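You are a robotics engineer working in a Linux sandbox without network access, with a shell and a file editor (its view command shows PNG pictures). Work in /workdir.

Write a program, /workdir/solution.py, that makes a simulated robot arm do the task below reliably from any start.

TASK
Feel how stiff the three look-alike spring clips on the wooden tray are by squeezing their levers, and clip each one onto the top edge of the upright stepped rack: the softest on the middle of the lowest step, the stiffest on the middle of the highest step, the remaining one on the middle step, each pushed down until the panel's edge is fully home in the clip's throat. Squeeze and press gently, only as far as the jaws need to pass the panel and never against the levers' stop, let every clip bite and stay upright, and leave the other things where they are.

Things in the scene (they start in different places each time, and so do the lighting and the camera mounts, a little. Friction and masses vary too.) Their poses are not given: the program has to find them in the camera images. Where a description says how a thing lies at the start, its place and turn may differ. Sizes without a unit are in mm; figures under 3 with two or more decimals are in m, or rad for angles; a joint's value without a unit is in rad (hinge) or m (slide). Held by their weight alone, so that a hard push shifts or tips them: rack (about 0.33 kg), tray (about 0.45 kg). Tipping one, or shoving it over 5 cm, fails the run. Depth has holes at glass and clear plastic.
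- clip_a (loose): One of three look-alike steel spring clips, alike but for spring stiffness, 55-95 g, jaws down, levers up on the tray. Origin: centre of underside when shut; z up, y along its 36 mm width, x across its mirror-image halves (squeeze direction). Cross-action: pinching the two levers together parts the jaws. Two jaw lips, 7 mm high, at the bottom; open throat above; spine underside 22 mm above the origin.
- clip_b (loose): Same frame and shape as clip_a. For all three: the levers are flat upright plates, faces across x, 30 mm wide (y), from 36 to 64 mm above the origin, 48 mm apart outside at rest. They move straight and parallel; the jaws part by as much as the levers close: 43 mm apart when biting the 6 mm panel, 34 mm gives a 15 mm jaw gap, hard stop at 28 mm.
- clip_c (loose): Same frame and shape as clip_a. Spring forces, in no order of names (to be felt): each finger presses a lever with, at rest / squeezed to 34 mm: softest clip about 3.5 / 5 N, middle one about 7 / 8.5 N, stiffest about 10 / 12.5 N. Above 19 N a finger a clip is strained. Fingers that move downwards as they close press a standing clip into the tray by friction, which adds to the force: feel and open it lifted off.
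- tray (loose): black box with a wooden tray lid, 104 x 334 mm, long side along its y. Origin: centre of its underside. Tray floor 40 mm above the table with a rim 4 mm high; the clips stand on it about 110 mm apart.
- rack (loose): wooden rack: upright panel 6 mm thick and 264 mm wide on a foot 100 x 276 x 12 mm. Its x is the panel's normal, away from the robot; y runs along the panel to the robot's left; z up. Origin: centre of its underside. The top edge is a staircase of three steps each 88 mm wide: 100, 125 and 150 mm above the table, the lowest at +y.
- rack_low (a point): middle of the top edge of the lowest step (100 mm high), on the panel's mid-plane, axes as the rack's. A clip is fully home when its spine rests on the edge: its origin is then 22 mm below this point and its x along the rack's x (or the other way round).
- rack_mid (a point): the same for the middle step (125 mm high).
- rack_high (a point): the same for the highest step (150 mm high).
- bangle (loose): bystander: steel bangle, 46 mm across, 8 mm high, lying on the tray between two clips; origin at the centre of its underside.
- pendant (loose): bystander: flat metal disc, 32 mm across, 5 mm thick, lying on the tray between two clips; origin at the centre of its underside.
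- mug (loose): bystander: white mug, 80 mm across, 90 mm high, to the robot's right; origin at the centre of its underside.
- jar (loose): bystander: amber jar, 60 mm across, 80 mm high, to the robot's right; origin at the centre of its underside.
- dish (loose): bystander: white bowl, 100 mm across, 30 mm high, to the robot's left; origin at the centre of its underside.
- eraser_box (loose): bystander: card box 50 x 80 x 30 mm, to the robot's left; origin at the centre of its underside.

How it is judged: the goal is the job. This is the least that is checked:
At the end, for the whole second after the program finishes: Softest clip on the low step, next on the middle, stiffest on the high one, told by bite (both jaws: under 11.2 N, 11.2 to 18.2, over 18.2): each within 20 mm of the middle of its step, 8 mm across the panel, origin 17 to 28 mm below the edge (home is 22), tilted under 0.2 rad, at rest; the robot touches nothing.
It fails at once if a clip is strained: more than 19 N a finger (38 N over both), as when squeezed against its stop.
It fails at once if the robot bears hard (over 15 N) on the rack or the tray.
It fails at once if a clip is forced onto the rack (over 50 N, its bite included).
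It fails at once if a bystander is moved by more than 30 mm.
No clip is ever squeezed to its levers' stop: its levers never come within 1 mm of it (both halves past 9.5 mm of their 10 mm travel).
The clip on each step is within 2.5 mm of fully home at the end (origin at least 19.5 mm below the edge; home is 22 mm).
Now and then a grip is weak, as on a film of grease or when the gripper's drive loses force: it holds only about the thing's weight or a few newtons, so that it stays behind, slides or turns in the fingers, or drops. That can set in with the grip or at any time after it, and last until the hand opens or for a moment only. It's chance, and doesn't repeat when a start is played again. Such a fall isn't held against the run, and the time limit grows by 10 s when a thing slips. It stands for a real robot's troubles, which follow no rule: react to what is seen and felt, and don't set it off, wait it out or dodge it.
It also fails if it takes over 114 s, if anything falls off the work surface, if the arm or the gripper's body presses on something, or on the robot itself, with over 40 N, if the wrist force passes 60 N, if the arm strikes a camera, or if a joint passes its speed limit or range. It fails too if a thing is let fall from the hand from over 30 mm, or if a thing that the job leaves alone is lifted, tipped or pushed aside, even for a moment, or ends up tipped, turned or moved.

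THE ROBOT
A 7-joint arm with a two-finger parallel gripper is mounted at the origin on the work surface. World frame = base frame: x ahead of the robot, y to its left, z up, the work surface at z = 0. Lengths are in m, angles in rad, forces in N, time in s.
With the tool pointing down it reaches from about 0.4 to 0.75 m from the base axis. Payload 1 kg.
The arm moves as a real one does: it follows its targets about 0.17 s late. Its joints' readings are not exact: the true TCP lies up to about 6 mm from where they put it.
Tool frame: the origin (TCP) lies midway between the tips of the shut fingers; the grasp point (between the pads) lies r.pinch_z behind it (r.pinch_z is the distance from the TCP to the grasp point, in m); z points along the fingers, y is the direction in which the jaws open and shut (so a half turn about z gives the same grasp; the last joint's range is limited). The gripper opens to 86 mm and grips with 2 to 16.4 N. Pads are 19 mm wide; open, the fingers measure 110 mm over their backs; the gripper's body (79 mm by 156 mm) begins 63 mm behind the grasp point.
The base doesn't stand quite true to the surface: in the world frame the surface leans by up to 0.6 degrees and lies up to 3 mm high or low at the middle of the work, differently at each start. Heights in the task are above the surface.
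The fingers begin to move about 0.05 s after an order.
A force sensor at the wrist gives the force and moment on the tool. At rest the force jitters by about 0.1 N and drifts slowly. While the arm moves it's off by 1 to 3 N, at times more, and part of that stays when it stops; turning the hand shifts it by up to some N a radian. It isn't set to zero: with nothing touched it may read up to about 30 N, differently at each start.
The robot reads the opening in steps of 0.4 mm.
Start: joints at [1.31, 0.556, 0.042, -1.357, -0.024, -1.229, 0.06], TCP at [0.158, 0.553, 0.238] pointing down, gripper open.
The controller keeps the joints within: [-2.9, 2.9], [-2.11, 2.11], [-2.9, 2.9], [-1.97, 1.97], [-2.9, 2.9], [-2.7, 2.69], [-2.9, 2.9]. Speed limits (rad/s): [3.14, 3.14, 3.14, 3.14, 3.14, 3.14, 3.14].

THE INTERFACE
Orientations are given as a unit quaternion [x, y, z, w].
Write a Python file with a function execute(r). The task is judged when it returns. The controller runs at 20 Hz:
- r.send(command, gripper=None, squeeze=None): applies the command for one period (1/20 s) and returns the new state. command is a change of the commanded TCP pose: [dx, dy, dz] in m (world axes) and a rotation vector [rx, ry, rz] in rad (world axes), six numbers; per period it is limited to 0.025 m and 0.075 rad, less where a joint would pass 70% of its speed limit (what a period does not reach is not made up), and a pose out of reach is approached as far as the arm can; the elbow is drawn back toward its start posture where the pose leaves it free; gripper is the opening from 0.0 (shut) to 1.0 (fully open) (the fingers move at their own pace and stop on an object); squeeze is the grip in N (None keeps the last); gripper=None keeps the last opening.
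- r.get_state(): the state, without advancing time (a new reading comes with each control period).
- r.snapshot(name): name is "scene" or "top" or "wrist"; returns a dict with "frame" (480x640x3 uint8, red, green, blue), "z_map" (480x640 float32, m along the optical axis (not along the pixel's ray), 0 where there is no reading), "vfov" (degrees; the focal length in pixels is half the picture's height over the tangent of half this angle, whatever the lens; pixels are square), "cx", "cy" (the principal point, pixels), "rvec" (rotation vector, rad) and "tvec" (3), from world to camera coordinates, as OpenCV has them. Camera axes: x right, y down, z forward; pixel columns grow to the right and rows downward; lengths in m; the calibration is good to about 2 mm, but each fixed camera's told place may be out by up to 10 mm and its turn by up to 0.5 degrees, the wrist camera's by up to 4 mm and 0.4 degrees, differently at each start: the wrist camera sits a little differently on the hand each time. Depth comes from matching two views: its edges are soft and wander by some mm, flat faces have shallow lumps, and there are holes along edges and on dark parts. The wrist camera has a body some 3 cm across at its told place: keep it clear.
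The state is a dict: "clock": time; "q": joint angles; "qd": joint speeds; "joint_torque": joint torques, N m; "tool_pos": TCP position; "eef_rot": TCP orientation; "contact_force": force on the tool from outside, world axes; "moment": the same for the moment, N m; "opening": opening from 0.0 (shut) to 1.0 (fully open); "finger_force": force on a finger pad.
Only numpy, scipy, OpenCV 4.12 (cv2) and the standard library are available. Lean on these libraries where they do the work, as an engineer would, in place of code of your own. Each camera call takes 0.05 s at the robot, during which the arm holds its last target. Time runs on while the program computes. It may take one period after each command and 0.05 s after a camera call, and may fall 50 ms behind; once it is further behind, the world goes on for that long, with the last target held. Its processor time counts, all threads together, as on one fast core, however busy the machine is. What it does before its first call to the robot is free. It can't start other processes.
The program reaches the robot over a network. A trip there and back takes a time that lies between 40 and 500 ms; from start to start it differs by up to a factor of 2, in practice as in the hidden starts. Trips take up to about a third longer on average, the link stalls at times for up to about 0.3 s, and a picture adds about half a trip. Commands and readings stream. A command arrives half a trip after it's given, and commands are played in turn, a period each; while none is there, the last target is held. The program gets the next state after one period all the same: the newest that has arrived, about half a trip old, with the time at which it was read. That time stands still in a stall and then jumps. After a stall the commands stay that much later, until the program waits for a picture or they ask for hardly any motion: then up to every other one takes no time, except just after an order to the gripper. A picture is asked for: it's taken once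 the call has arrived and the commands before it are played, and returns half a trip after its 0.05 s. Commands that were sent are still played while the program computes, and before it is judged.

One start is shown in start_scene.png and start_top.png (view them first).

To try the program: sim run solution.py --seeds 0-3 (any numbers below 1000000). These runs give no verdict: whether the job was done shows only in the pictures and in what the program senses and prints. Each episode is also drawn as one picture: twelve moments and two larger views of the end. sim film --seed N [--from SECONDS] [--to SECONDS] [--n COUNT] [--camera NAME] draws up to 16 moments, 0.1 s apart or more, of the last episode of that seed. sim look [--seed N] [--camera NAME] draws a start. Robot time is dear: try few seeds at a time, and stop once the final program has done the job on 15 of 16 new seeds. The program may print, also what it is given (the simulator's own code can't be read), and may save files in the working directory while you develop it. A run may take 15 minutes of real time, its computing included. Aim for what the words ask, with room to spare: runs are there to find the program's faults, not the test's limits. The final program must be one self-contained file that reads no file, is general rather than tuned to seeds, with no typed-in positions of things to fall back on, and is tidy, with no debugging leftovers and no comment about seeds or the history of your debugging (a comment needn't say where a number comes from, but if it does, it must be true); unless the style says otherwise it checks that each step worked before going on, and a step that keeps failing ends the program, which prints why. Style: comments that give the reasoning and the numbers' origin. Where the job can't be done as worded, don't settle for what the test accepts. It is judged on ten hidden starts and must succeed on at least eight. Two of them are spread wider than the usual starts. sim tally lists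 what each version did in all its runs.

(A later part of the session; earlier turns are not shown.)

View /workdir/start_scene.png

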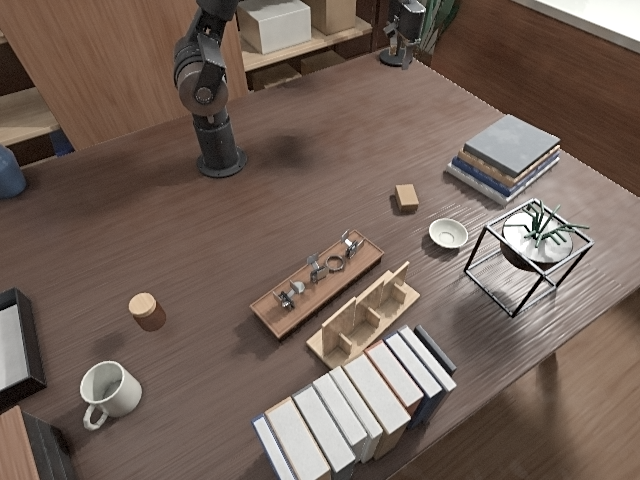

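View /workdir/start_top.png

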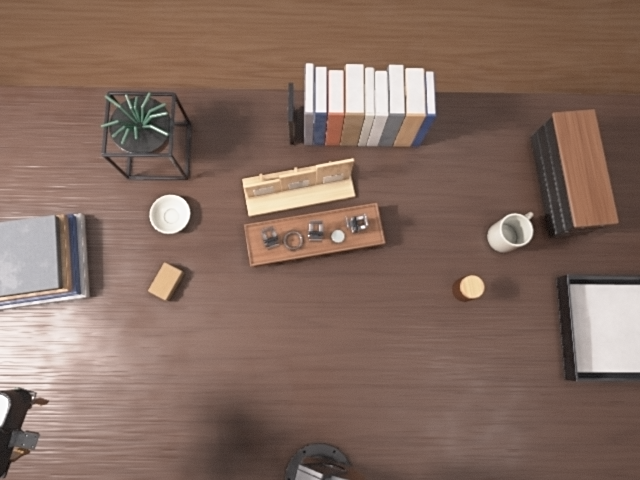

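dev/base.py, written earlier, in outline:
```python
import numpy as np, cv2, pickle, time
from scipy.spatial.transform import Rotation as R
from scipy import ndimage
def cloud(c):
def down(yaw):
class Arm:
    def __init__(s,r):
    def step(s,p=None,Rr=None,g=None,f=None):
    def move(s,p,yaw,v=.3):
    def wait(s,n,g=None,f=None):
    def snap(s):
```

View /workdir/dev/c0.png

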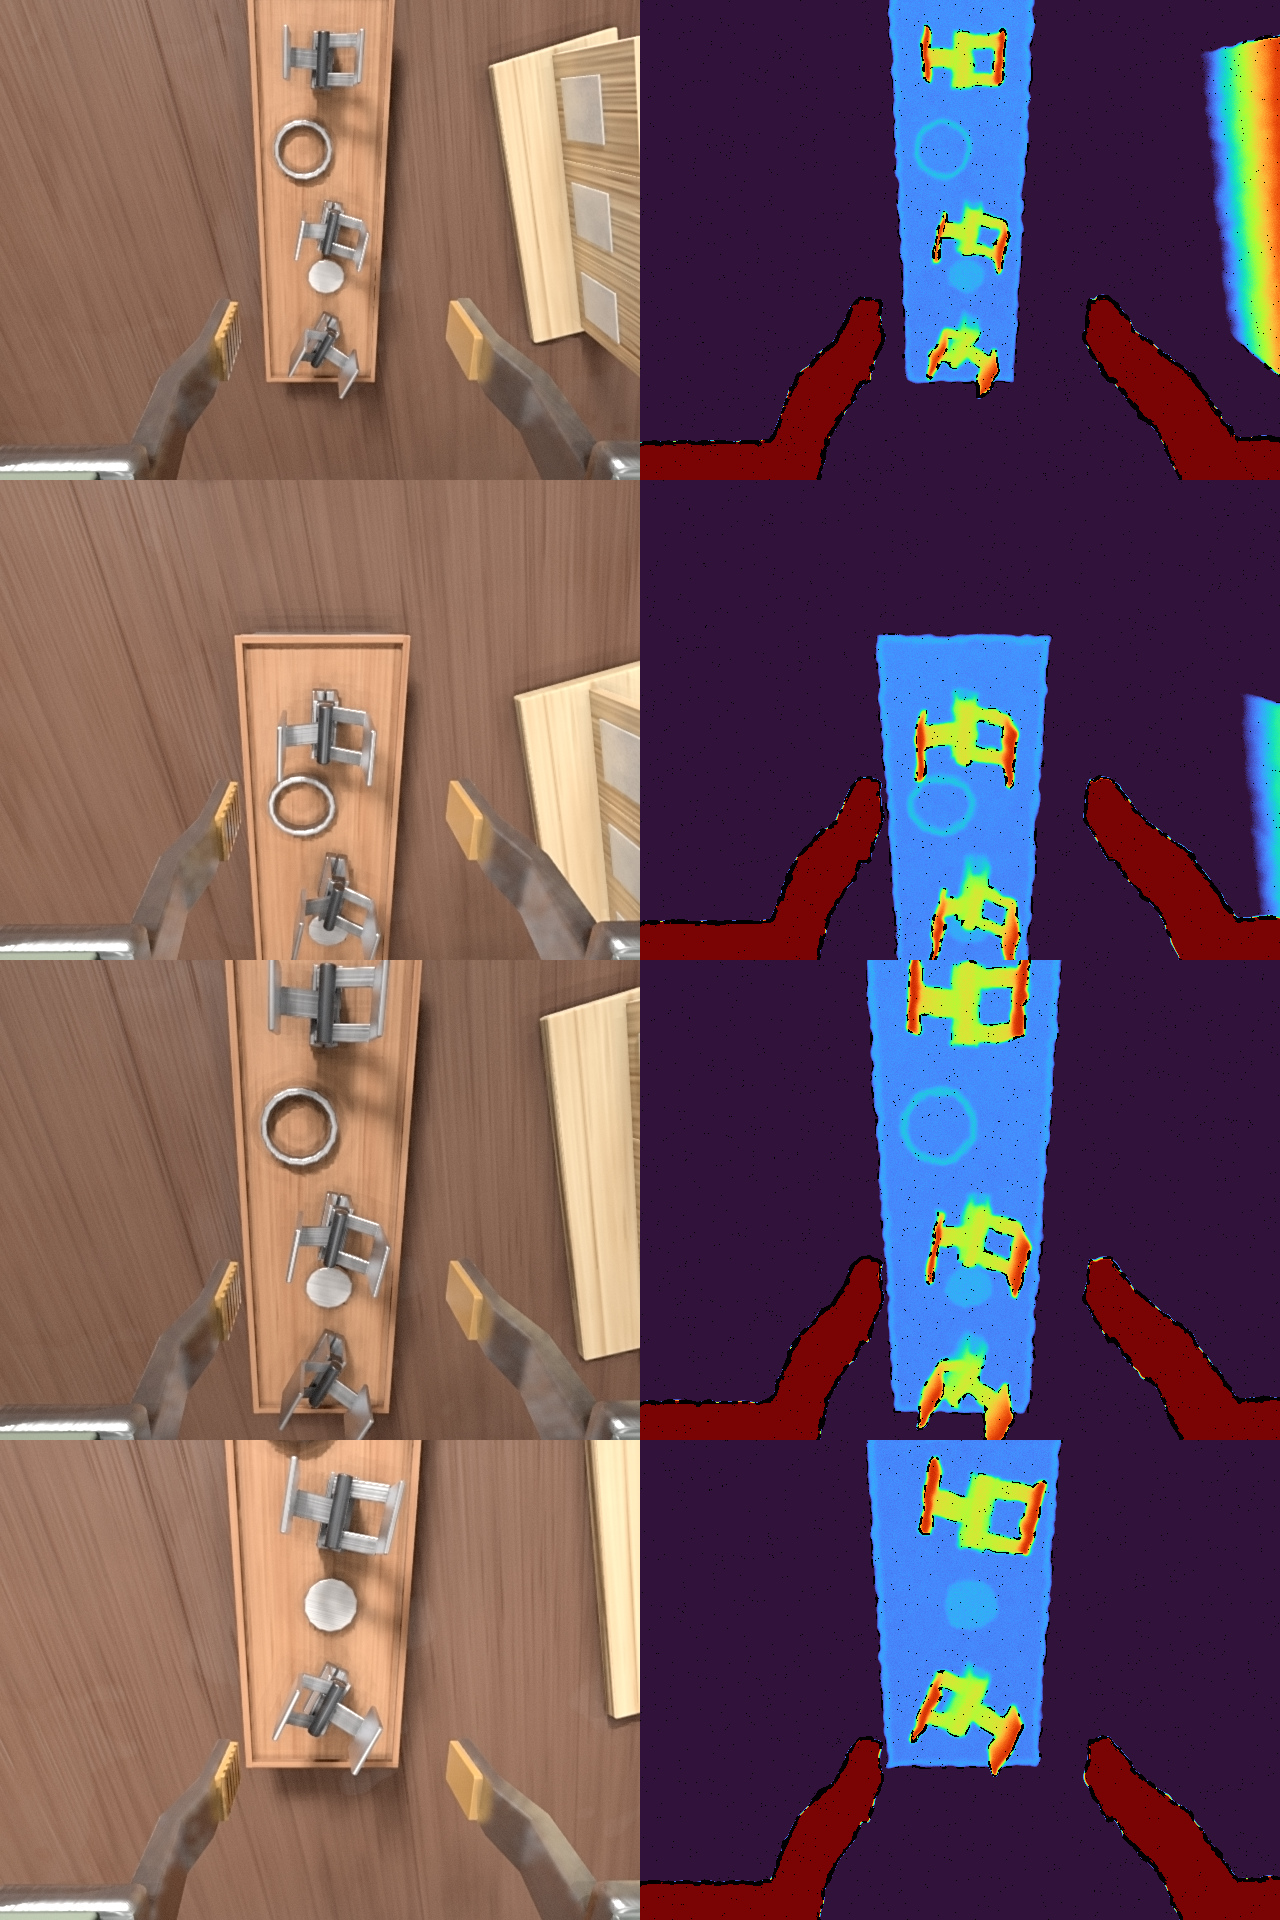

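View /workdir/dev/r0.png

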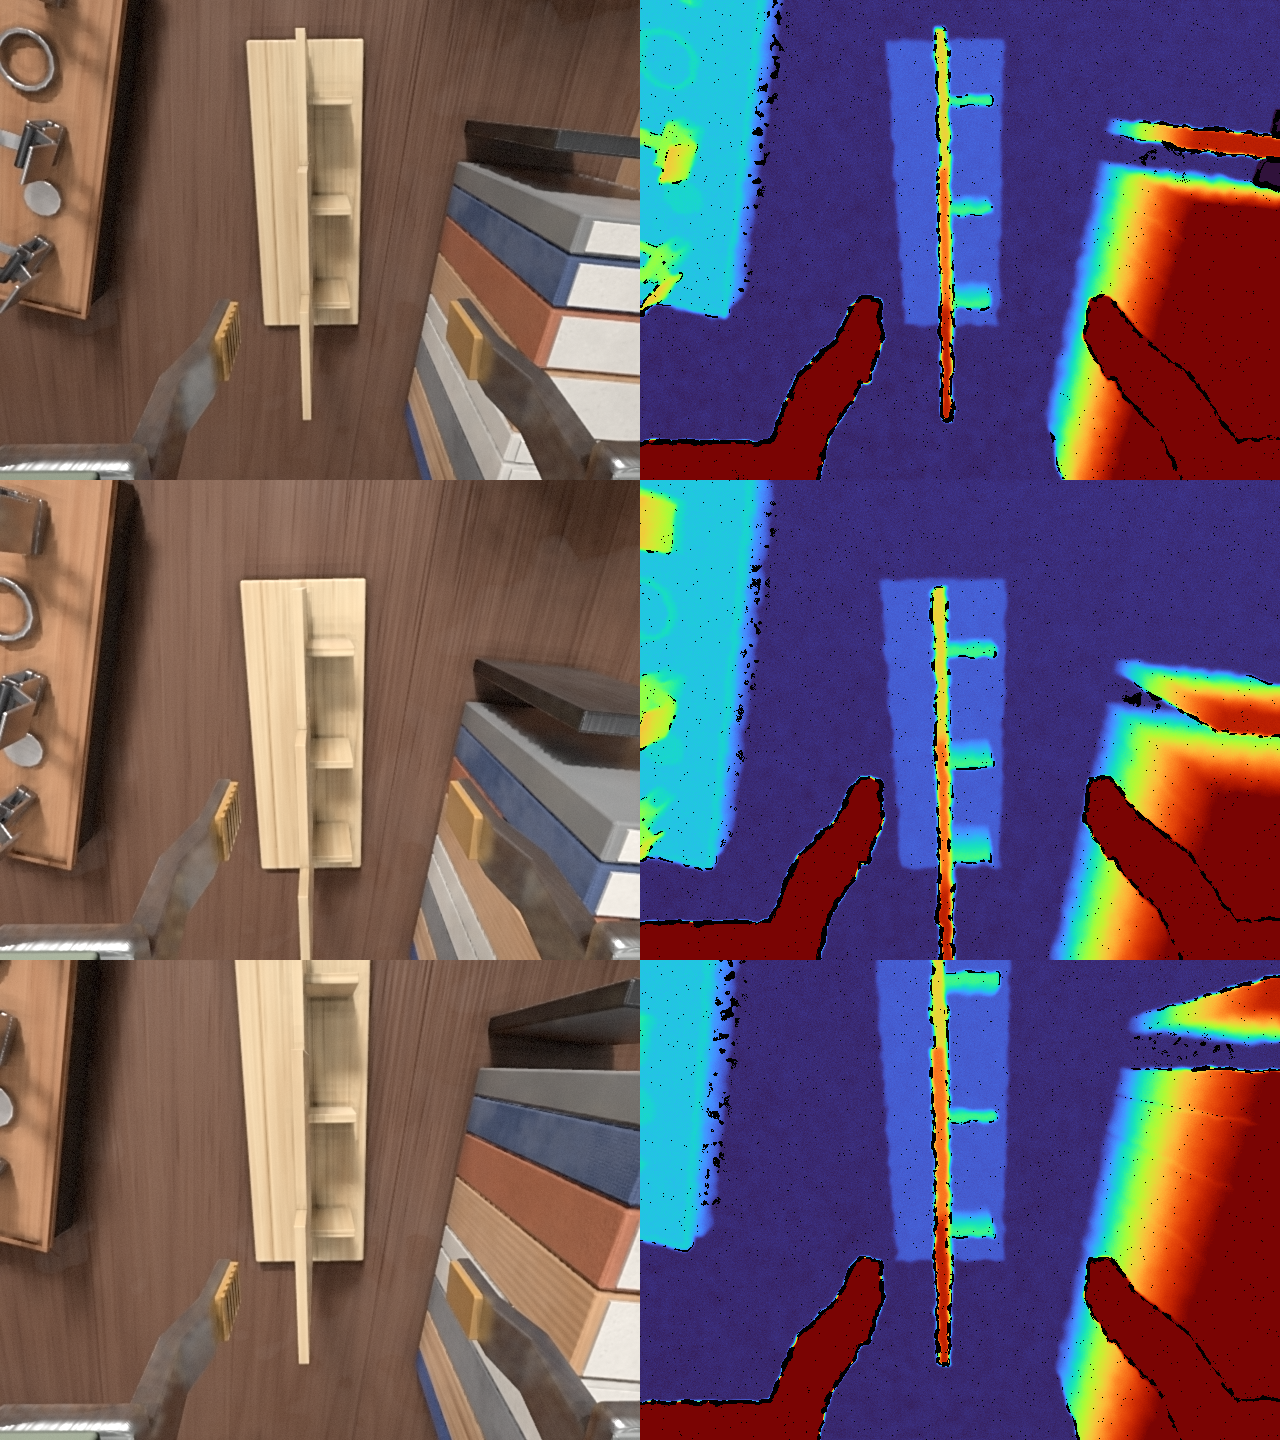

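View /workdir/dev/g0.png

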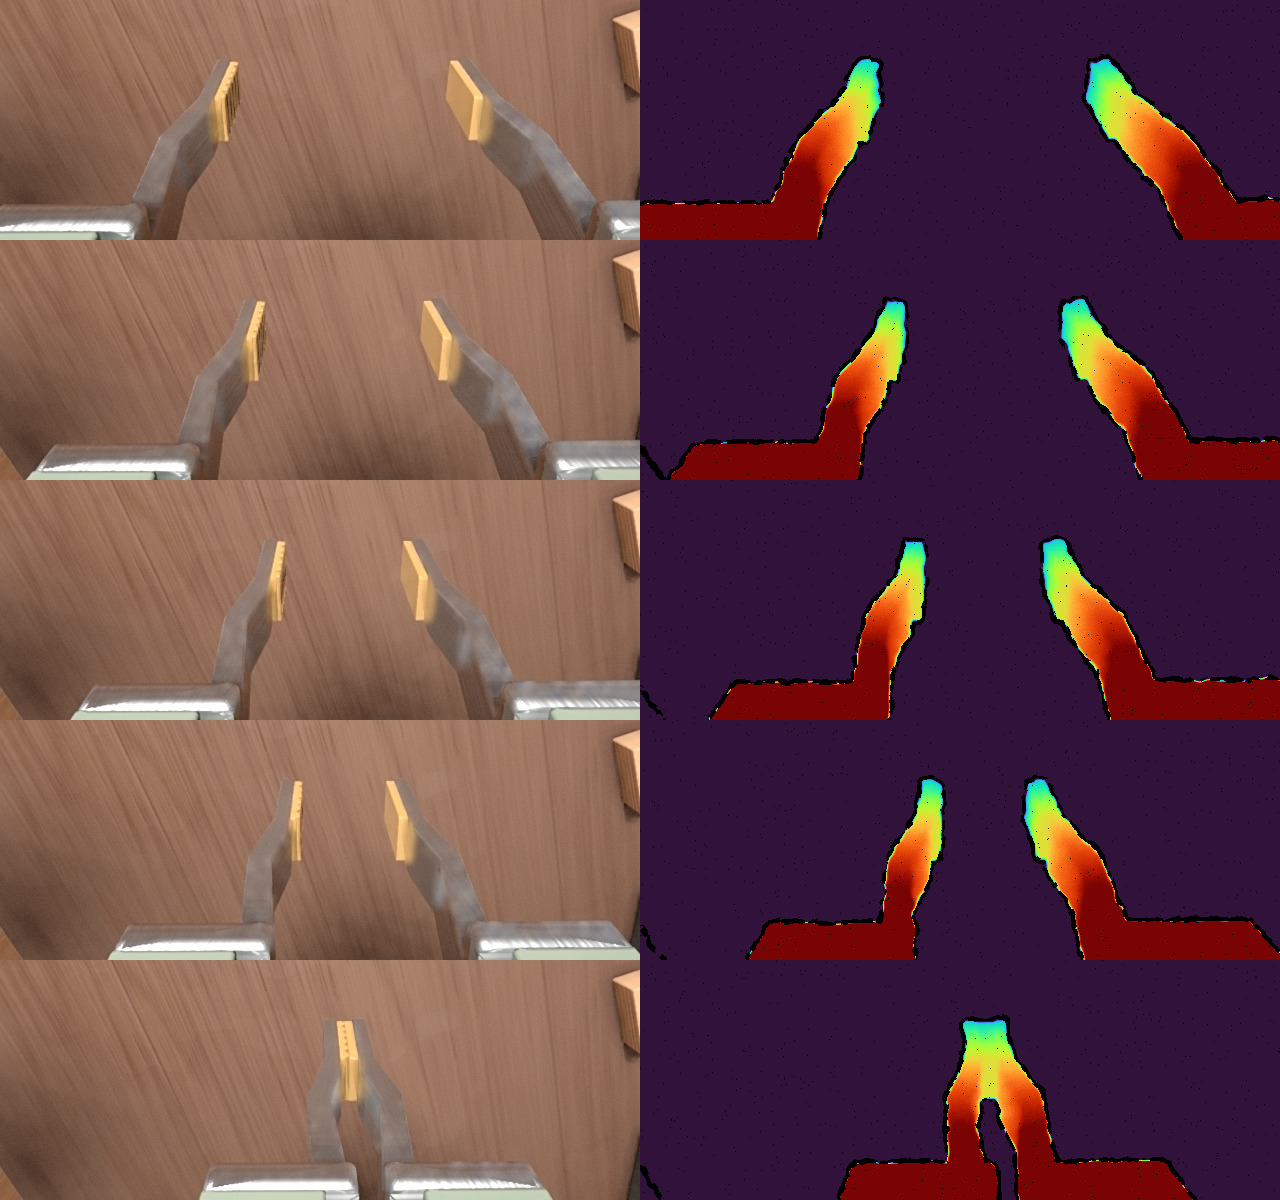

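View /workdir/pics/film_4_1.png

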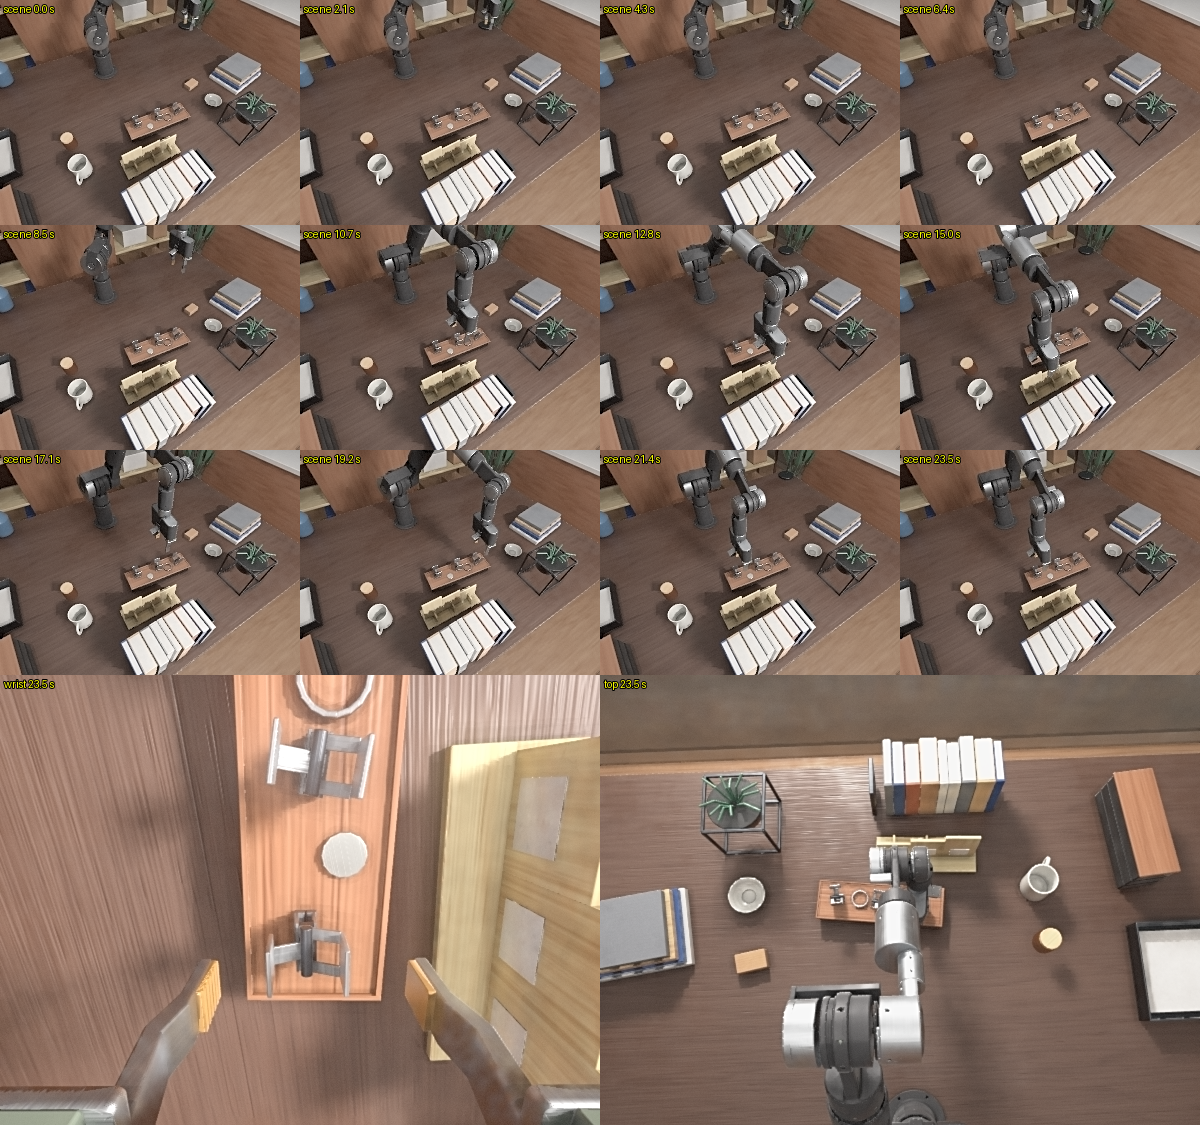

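```bash
cd /workdir/dev; cat > v2.py <<'E'
from base import *
import glob
def plot(pts,rng,sc=4000):
    (a,b),(c,d)=rng
    im=np.full((int((d-c)*sc),int((b-a)*sc),3),255,'u1')
    for g in np.arange(np.ceil(a*100),b*100)/100: im[:,min(int((g-a)*sc),im.shape[1]-1)]=200 if abs(g)>1e-6 else 100
    for g in np.arange(np.ceil(c*100),d*100)/100: im[max(im.shape[0]-1-int((g-c)*sc),0)]=200 if abs(g)>1e-6 else 100
    for p,col in pts:
        u=((p[:,0]-a)*sc).astype(int);v=im.shape[0]-1-((p[:,1]-c)*sc).astype(int);m=(u>=0)&(u<im.shape[1])&(v>=0)&(v<im.shape[0]);im[v[m],u[m]]=col
    return im
if __name__=='__main__':
  rows=[]
  for i,f in enumerate(sorted(glob.glob('s1_*.pk'))):
    D=pickle.load(open(f,'rb'))
    P=cloud(D['top']);m=(P[...,0]>.76)&(abs(P[...,1])<.3)&(P[...,2]>.05)&(D['top']['z_map']>0)
    print('books',np.percentile(P[m],[1,5,50,99],axis=0))
    for c in D['g']+D['r']+D['c']:
        s=c['s'];Rt=R.from_quat(s['eef_rot']).as_matrix();T=(cloud(c)-s['tool_pos'])@Rt
        ok=c['z_map']>0
        m=ok&(abs(T[...,0])<.02)&(abs(T[...,1])<.07)&(T[...,2]<.01)&(T[...,2]>-.05)
        Rc=R.from_rotvec(c['rvec']).as_matrix();p=-Rc.T@c['tvec']
        q=T[m];sel=(q[:,2]>-.04)&(q[:,2]<-.005)
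        l=q[sel&(q[:,1]<0)];rr=q[sel&(q[:,1]>0)]
        W=cloud(c);t=ok&(abs(W[...,2])<.008);A=np.c_[W[t][:,:2]-[.6,0],np.ones(t.sum())]
        print(round(s['opening']*86,1),Rt.T@(p-s['tool_pos']),np.median(l,0),np.median(rr,0),np.percentile(q[:,2],99.5),np.linalg.lstsq(A,W[t][:,2],rcond=None)[0])
        if c is D['g'][0]:
            col=c['frame'][m][:,::-1]
            rows.append(np.hstack([plot([(q[:,[1,2]]*[1,-1],col)],((-.07,.07),(-.01,.05)),7000),plot([(q[:,[0,2]]*[1,-1],col)],((-.02,.02),(-.01,.05)),7000)]))
    c=D['r'][0];W=cloud(c);m=(c['z_map']>0)&(W[...,0]>.77)&(W[...,2]>.05);print('books w',np.percentile(W[m],[1,5,50,99],axis=0))
  cv2.imwrite('a.png',np.vstack(rows))
  D=pickle.load(open(sorted(glob.glob('s1_*.pk'))[0],'rb'))
  cv2.imwrite('b.png',np.vstack([np.hstack([cv2.resize(D['c'][3]['frame'][y:y+130,260:420,::-1],None,fx=4,fy=4,interpolation=cv2.INTER_CUBIC) for y in (0,215)]),np.hstack([cv2.resize(D['g'][0]['frame'][280:410,x:x+160,::-1],None,fx=4,fy=4,interpolation=cv2.INTER_CUBIC) for x in (150,400)])]))
  g=[(l[1]['clock'],l[1]['opening']*86,l[1]['finger_force']) for l in D['log'][:80]];print(np.array(g).T)
E
python3 v2.py
```

View /workdir/dev/a.png

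View /workdir/dev/b.png

```text
books [[ 0.8171 -0.2573  0.0545]
 [ 0.8197 -0.2424  0.0735]
 [ 0.8467 -0.108   0.1976]
 [ 0.9471  0.0712  0.2075]]
85.9 [ 0.0813 -0.0079 -0.1451] [ 0.0038 -0.0431 -0.0286] [ 0.002   0.0471 -0.0277] 0.004723194047266576 [-0.0029  0.0081  0.0025]
64.6 [ 0.0813 -0.0081 -0.145 ] [ 0.005  -0.0327 -0.0288] [ 0.003   0.0365 -0.0283] 0.004098844801599848 [-0.0028  0.008   0.0025]
48.0 [ 0.0813 -0.008  -0.145 ] [ 0.0055 -0.0249 -0.029 ] [ 0.0033  0.0286 -0.0284] 0.004172014793782515 [-0.0027  0.0079  0.0026]
34.3 [ 0.0813 -0.008  -0.1451] [ 0.0062 -0.0183 -0.0287] [ 0.0042  0.022  -0.0285] 0.0052586874267264525 [-0.0026  0.0079  0.0026]
0.4 [ 0.0813 -0.008  -0.1451] [ 0.0068 -0.003  -0.0288] [ 0.0061  0.0048 -0.029 ] 0.004939023551520045 [-0.0028  0.0082  0.0024]
85.9 [ 0.0815 -0.0083 -0.1452] [ 0.0042 -0.0435 -0.0282] [ 0.0022  0.0467 -0.0279] 0.004072181099962225 [0.0008 0.0014 0.006 ]
85.9 [ 0.0816 -0.008  -0.1453] [ 0.0044 -0.0432 -0.0281] [ 0.0027  0.0472 -0.0282] 0.004061865348220542 [0.0008 0.0018 0.0061]
85.9 [ 0.0815 -0.0081 -0.1452] [ 0.0036 -0.0434 -0.0284] [ 0.0022  0.0471 -0.0281] 0.003787392913697501 [0.0008 0.0013 0.0058]
85.9 [ 0.0812 -0.0078 -0.1451] [ 0.0038 -0.0429 -0.0283] [ 0.0019  0.0472 -0.028 ] 0.003940115746516272 [0.0003 0.0041 0.0059]
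85.9 [ 0.081  -0.008  -0.1452] [ 0.0036 -0.0432 -0.0281] [ 0.0018  0.047  -0.0278] 0.005334094585334381 [0.0003 0.0049 0.0057]
85.9 [ 0.0819 -0.008  -0.1449] [ 0.0043 -0.0432 -0.0281] [ 0.0027  0.0471 -0.0281] 0.004377363585671132 [0.0004 0.004  0.0058]
85.9 [ 0.0815 -0.008  -0.1451] [ 0.0041 -0.0431 -0.0283] [ 0.0021  0.047  -0.0283] 0.005037885945549003 [0.0002 0.0026 0.0055]
books w [[ 0.8181 -0.2372  0.0533]
 [ 0.8221 -0.1866  0.067 ]
 [ 0.8249 -0.0261  0.1721]
 [ 0.8999  0.0696  0.2009]]
books [[ 0.8102 -0.2399  0.0541]
 [ 0.8122 -0.2253  0.0705]
 [ 0.8421 -0.0921  0.1773]
 [ 0.9378  0.0879  0.187 ]]
85.9 [ 0.0813 -0.0081 -0.1451] [ 0.0025 -0.0477 -0.0276] [ 0.0026  0.0436 -0.028 ] 0.003861943840916554 [-0.0082  0.0036 -0.0018]
64.6 [ 0.0813 -0.008  -0.1451] [ 0.004  -0.0369 -0.0281] [ 0.003   0.0329 -0.0278] 0.004736607419308856 [-0.0082  0.0037 -0.0018]
48.0 [ 0.0813 -0.008  -0.1451] [ 0.005  -0.0293 -0.0279] [ 0.0038  0.0246 -0.0279] 0.004786868869806039 [-0.0081  0.0036 -0.0018]
34.3 [ 0.0813 -0.008  -0.145 ] [ 0.006  -0.0223 -0.0279] [ 0.0045  0.018  -0.028 ] 0.005527373979948476 [-0.0082  0.0036 -0.0018]
0.4 [ 0.0813 -0.0081 -0.1451] [ 0.0064 -0.0049 -0.0278] [ 0.0069  0.0025 -0.0298] 0.005542288122433274 [-0.0082  0.0036 -0.0018]
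85.9 [ 0.0814 -0.0084 -0.1453] [ 0.0024 -0.0479 -0.0279] [ 0.0026  0.0433 -0.0282] 0.004968039146370267 [-0.0033 -0.0042  0.0001]
85.9 [ 0.0795 -0.0078 -0.1455] [ 0.0009 -0.0476 -0.0276] [ 0.0009  0.0435 -0.0281] 0.0059960429435443295 [-0.0036 -0.0042  0.0003]
85.9 [ 0.082  -0.0081 -0.1451] [ 0.0029 -0.0477 -0.0272] [ 0.0032  0.0435 -0.0278] 0.003821608015098516 [-0.0034 -0.0042  0.    ]
85.9 [ 0.0809 -0.0077 -0.145 ] [ 0.0022 -0.0474 -0.0274] [ 0.002   0.0437 -0.028 ] 0.00408147439726267 [-0.0034 -0.0031  0.0009]
85.9 [ 0.0809 -0.008  -0.1453] [ 0.0025 -0.0476 -0.0277] [ 0.0022  0.0436 -0.028 ] 0.005107932902254913 [-0.0037 -0.0024  0.0012]
85.9 [ 0.0819 -0.0081 -0.145 ] [ 0.003  -0.0477 -0.0273] [ 0.0031  0.0437 -0.0278] 0.005098273724074954 [-0.0033 -0.0036  0.0012]
85.9 [ 0.0813 -0.008  -0.145 ] [ 0.0024 -0.0477 -0.0276] [ 0.0023  0.0435 -0.0279] 0.0051531519989964835 [-0.0031 -0.0039  0.0009]
books w [[ 0.8183 -0.2504  0.0549]
 [ 0.8198 -0.2056  0.0736]
 [ 0.826  -0.0481  0.1831]
 [ 0.8866  0.0702  0.1927]]
[[ 0.2417  0.2667  0.325   0.3917  0.45    0.4833  0.5333  0.6     0.65    0.6833  0.7167  0.7667  0.85    0.9     0.95    0.9833  1.3167  1.3667  1.4333  1.4917  1.55    1.5667  1.6167  1.6833
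   1.7417  1.7833  1.8417  1.875   1.9167  1.9917  2.0167  2.0833  2.4417  2.475   2.5083  2.5917  2.65    2.675   2.75    2.8     2.8417  2.8833  2.9417  3.      3.0583  3.0833  3.1333  3.1917
   3.5333  3.6     3.6417  3.6917  3.7333  3.7917  3.8417  3.8667  3.9167  3.9917  4.0417  4.0917  4.1417  4.2     4.2417  4.2917  4.6083  4.6667  4.7167  4.7417  4.8167  4.8833  4.925   4.975
   5.025   5.075   5.125   5.175   5.225   5.275   5.325   5.3667]
 [85.9015 85.9015 85.9015 85.9015 85.9015 85.9015 85.9015 85.9015 85.9015 85.9015 85.9015 85.9015 85.9015 85.9015 85.9015 85.9015 85.9015 85.9015 85.9015 85.9015 83.7359 81.9312 74.7126 67.1331
  65.3284 64.9675 64.6066 64.6066 64.6066 64.6066 64.6066 64.6066 64.6066 64.6066 64.6066 64.6066 62.441  59.5535 50.8912 49.0866 48.7256 48.3647 48.3647 48.0038 48.0038 48.0038 48.0038 48.0038
  48.0038 48.0038 48.0038 48.0038 45.1163 38.2586 35.7321 35.0103 34.6493 34.2884 34.2884 34.2884 34.2884 34.2884 34.2884 34.2884 34.2884 34.2884 34.2884 34.2884 29.2354 18.7684 11.5498  4.3312
   1.4437  0.3609  0.3609  0.3609  0.3609  0.3609  0.3609  0.3609]
 [ 0.      0.      0.      0.      0.      0.      0.      0.      0.      0.      0.      0.      0.      0.      0.      0.      0.      0.      0.      0.      0.      0.      0.      0.
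   0.      0.      0.      0.      0.      0.      0.      0.      0.      0.      0.      0.      0.      0.      0.      0.      0.      0.      0.      0.      0.      0.      0.      0.
   0.      0.      0.      0.      0.      0.      0.      0.      0.      0.      0.      0.      0.      0.      0.      0.      0.      0.      0.      0.      0.      0.      0.      0.
   0.      0.      0.      0.      0.      0.      0.      0.    ]]
```

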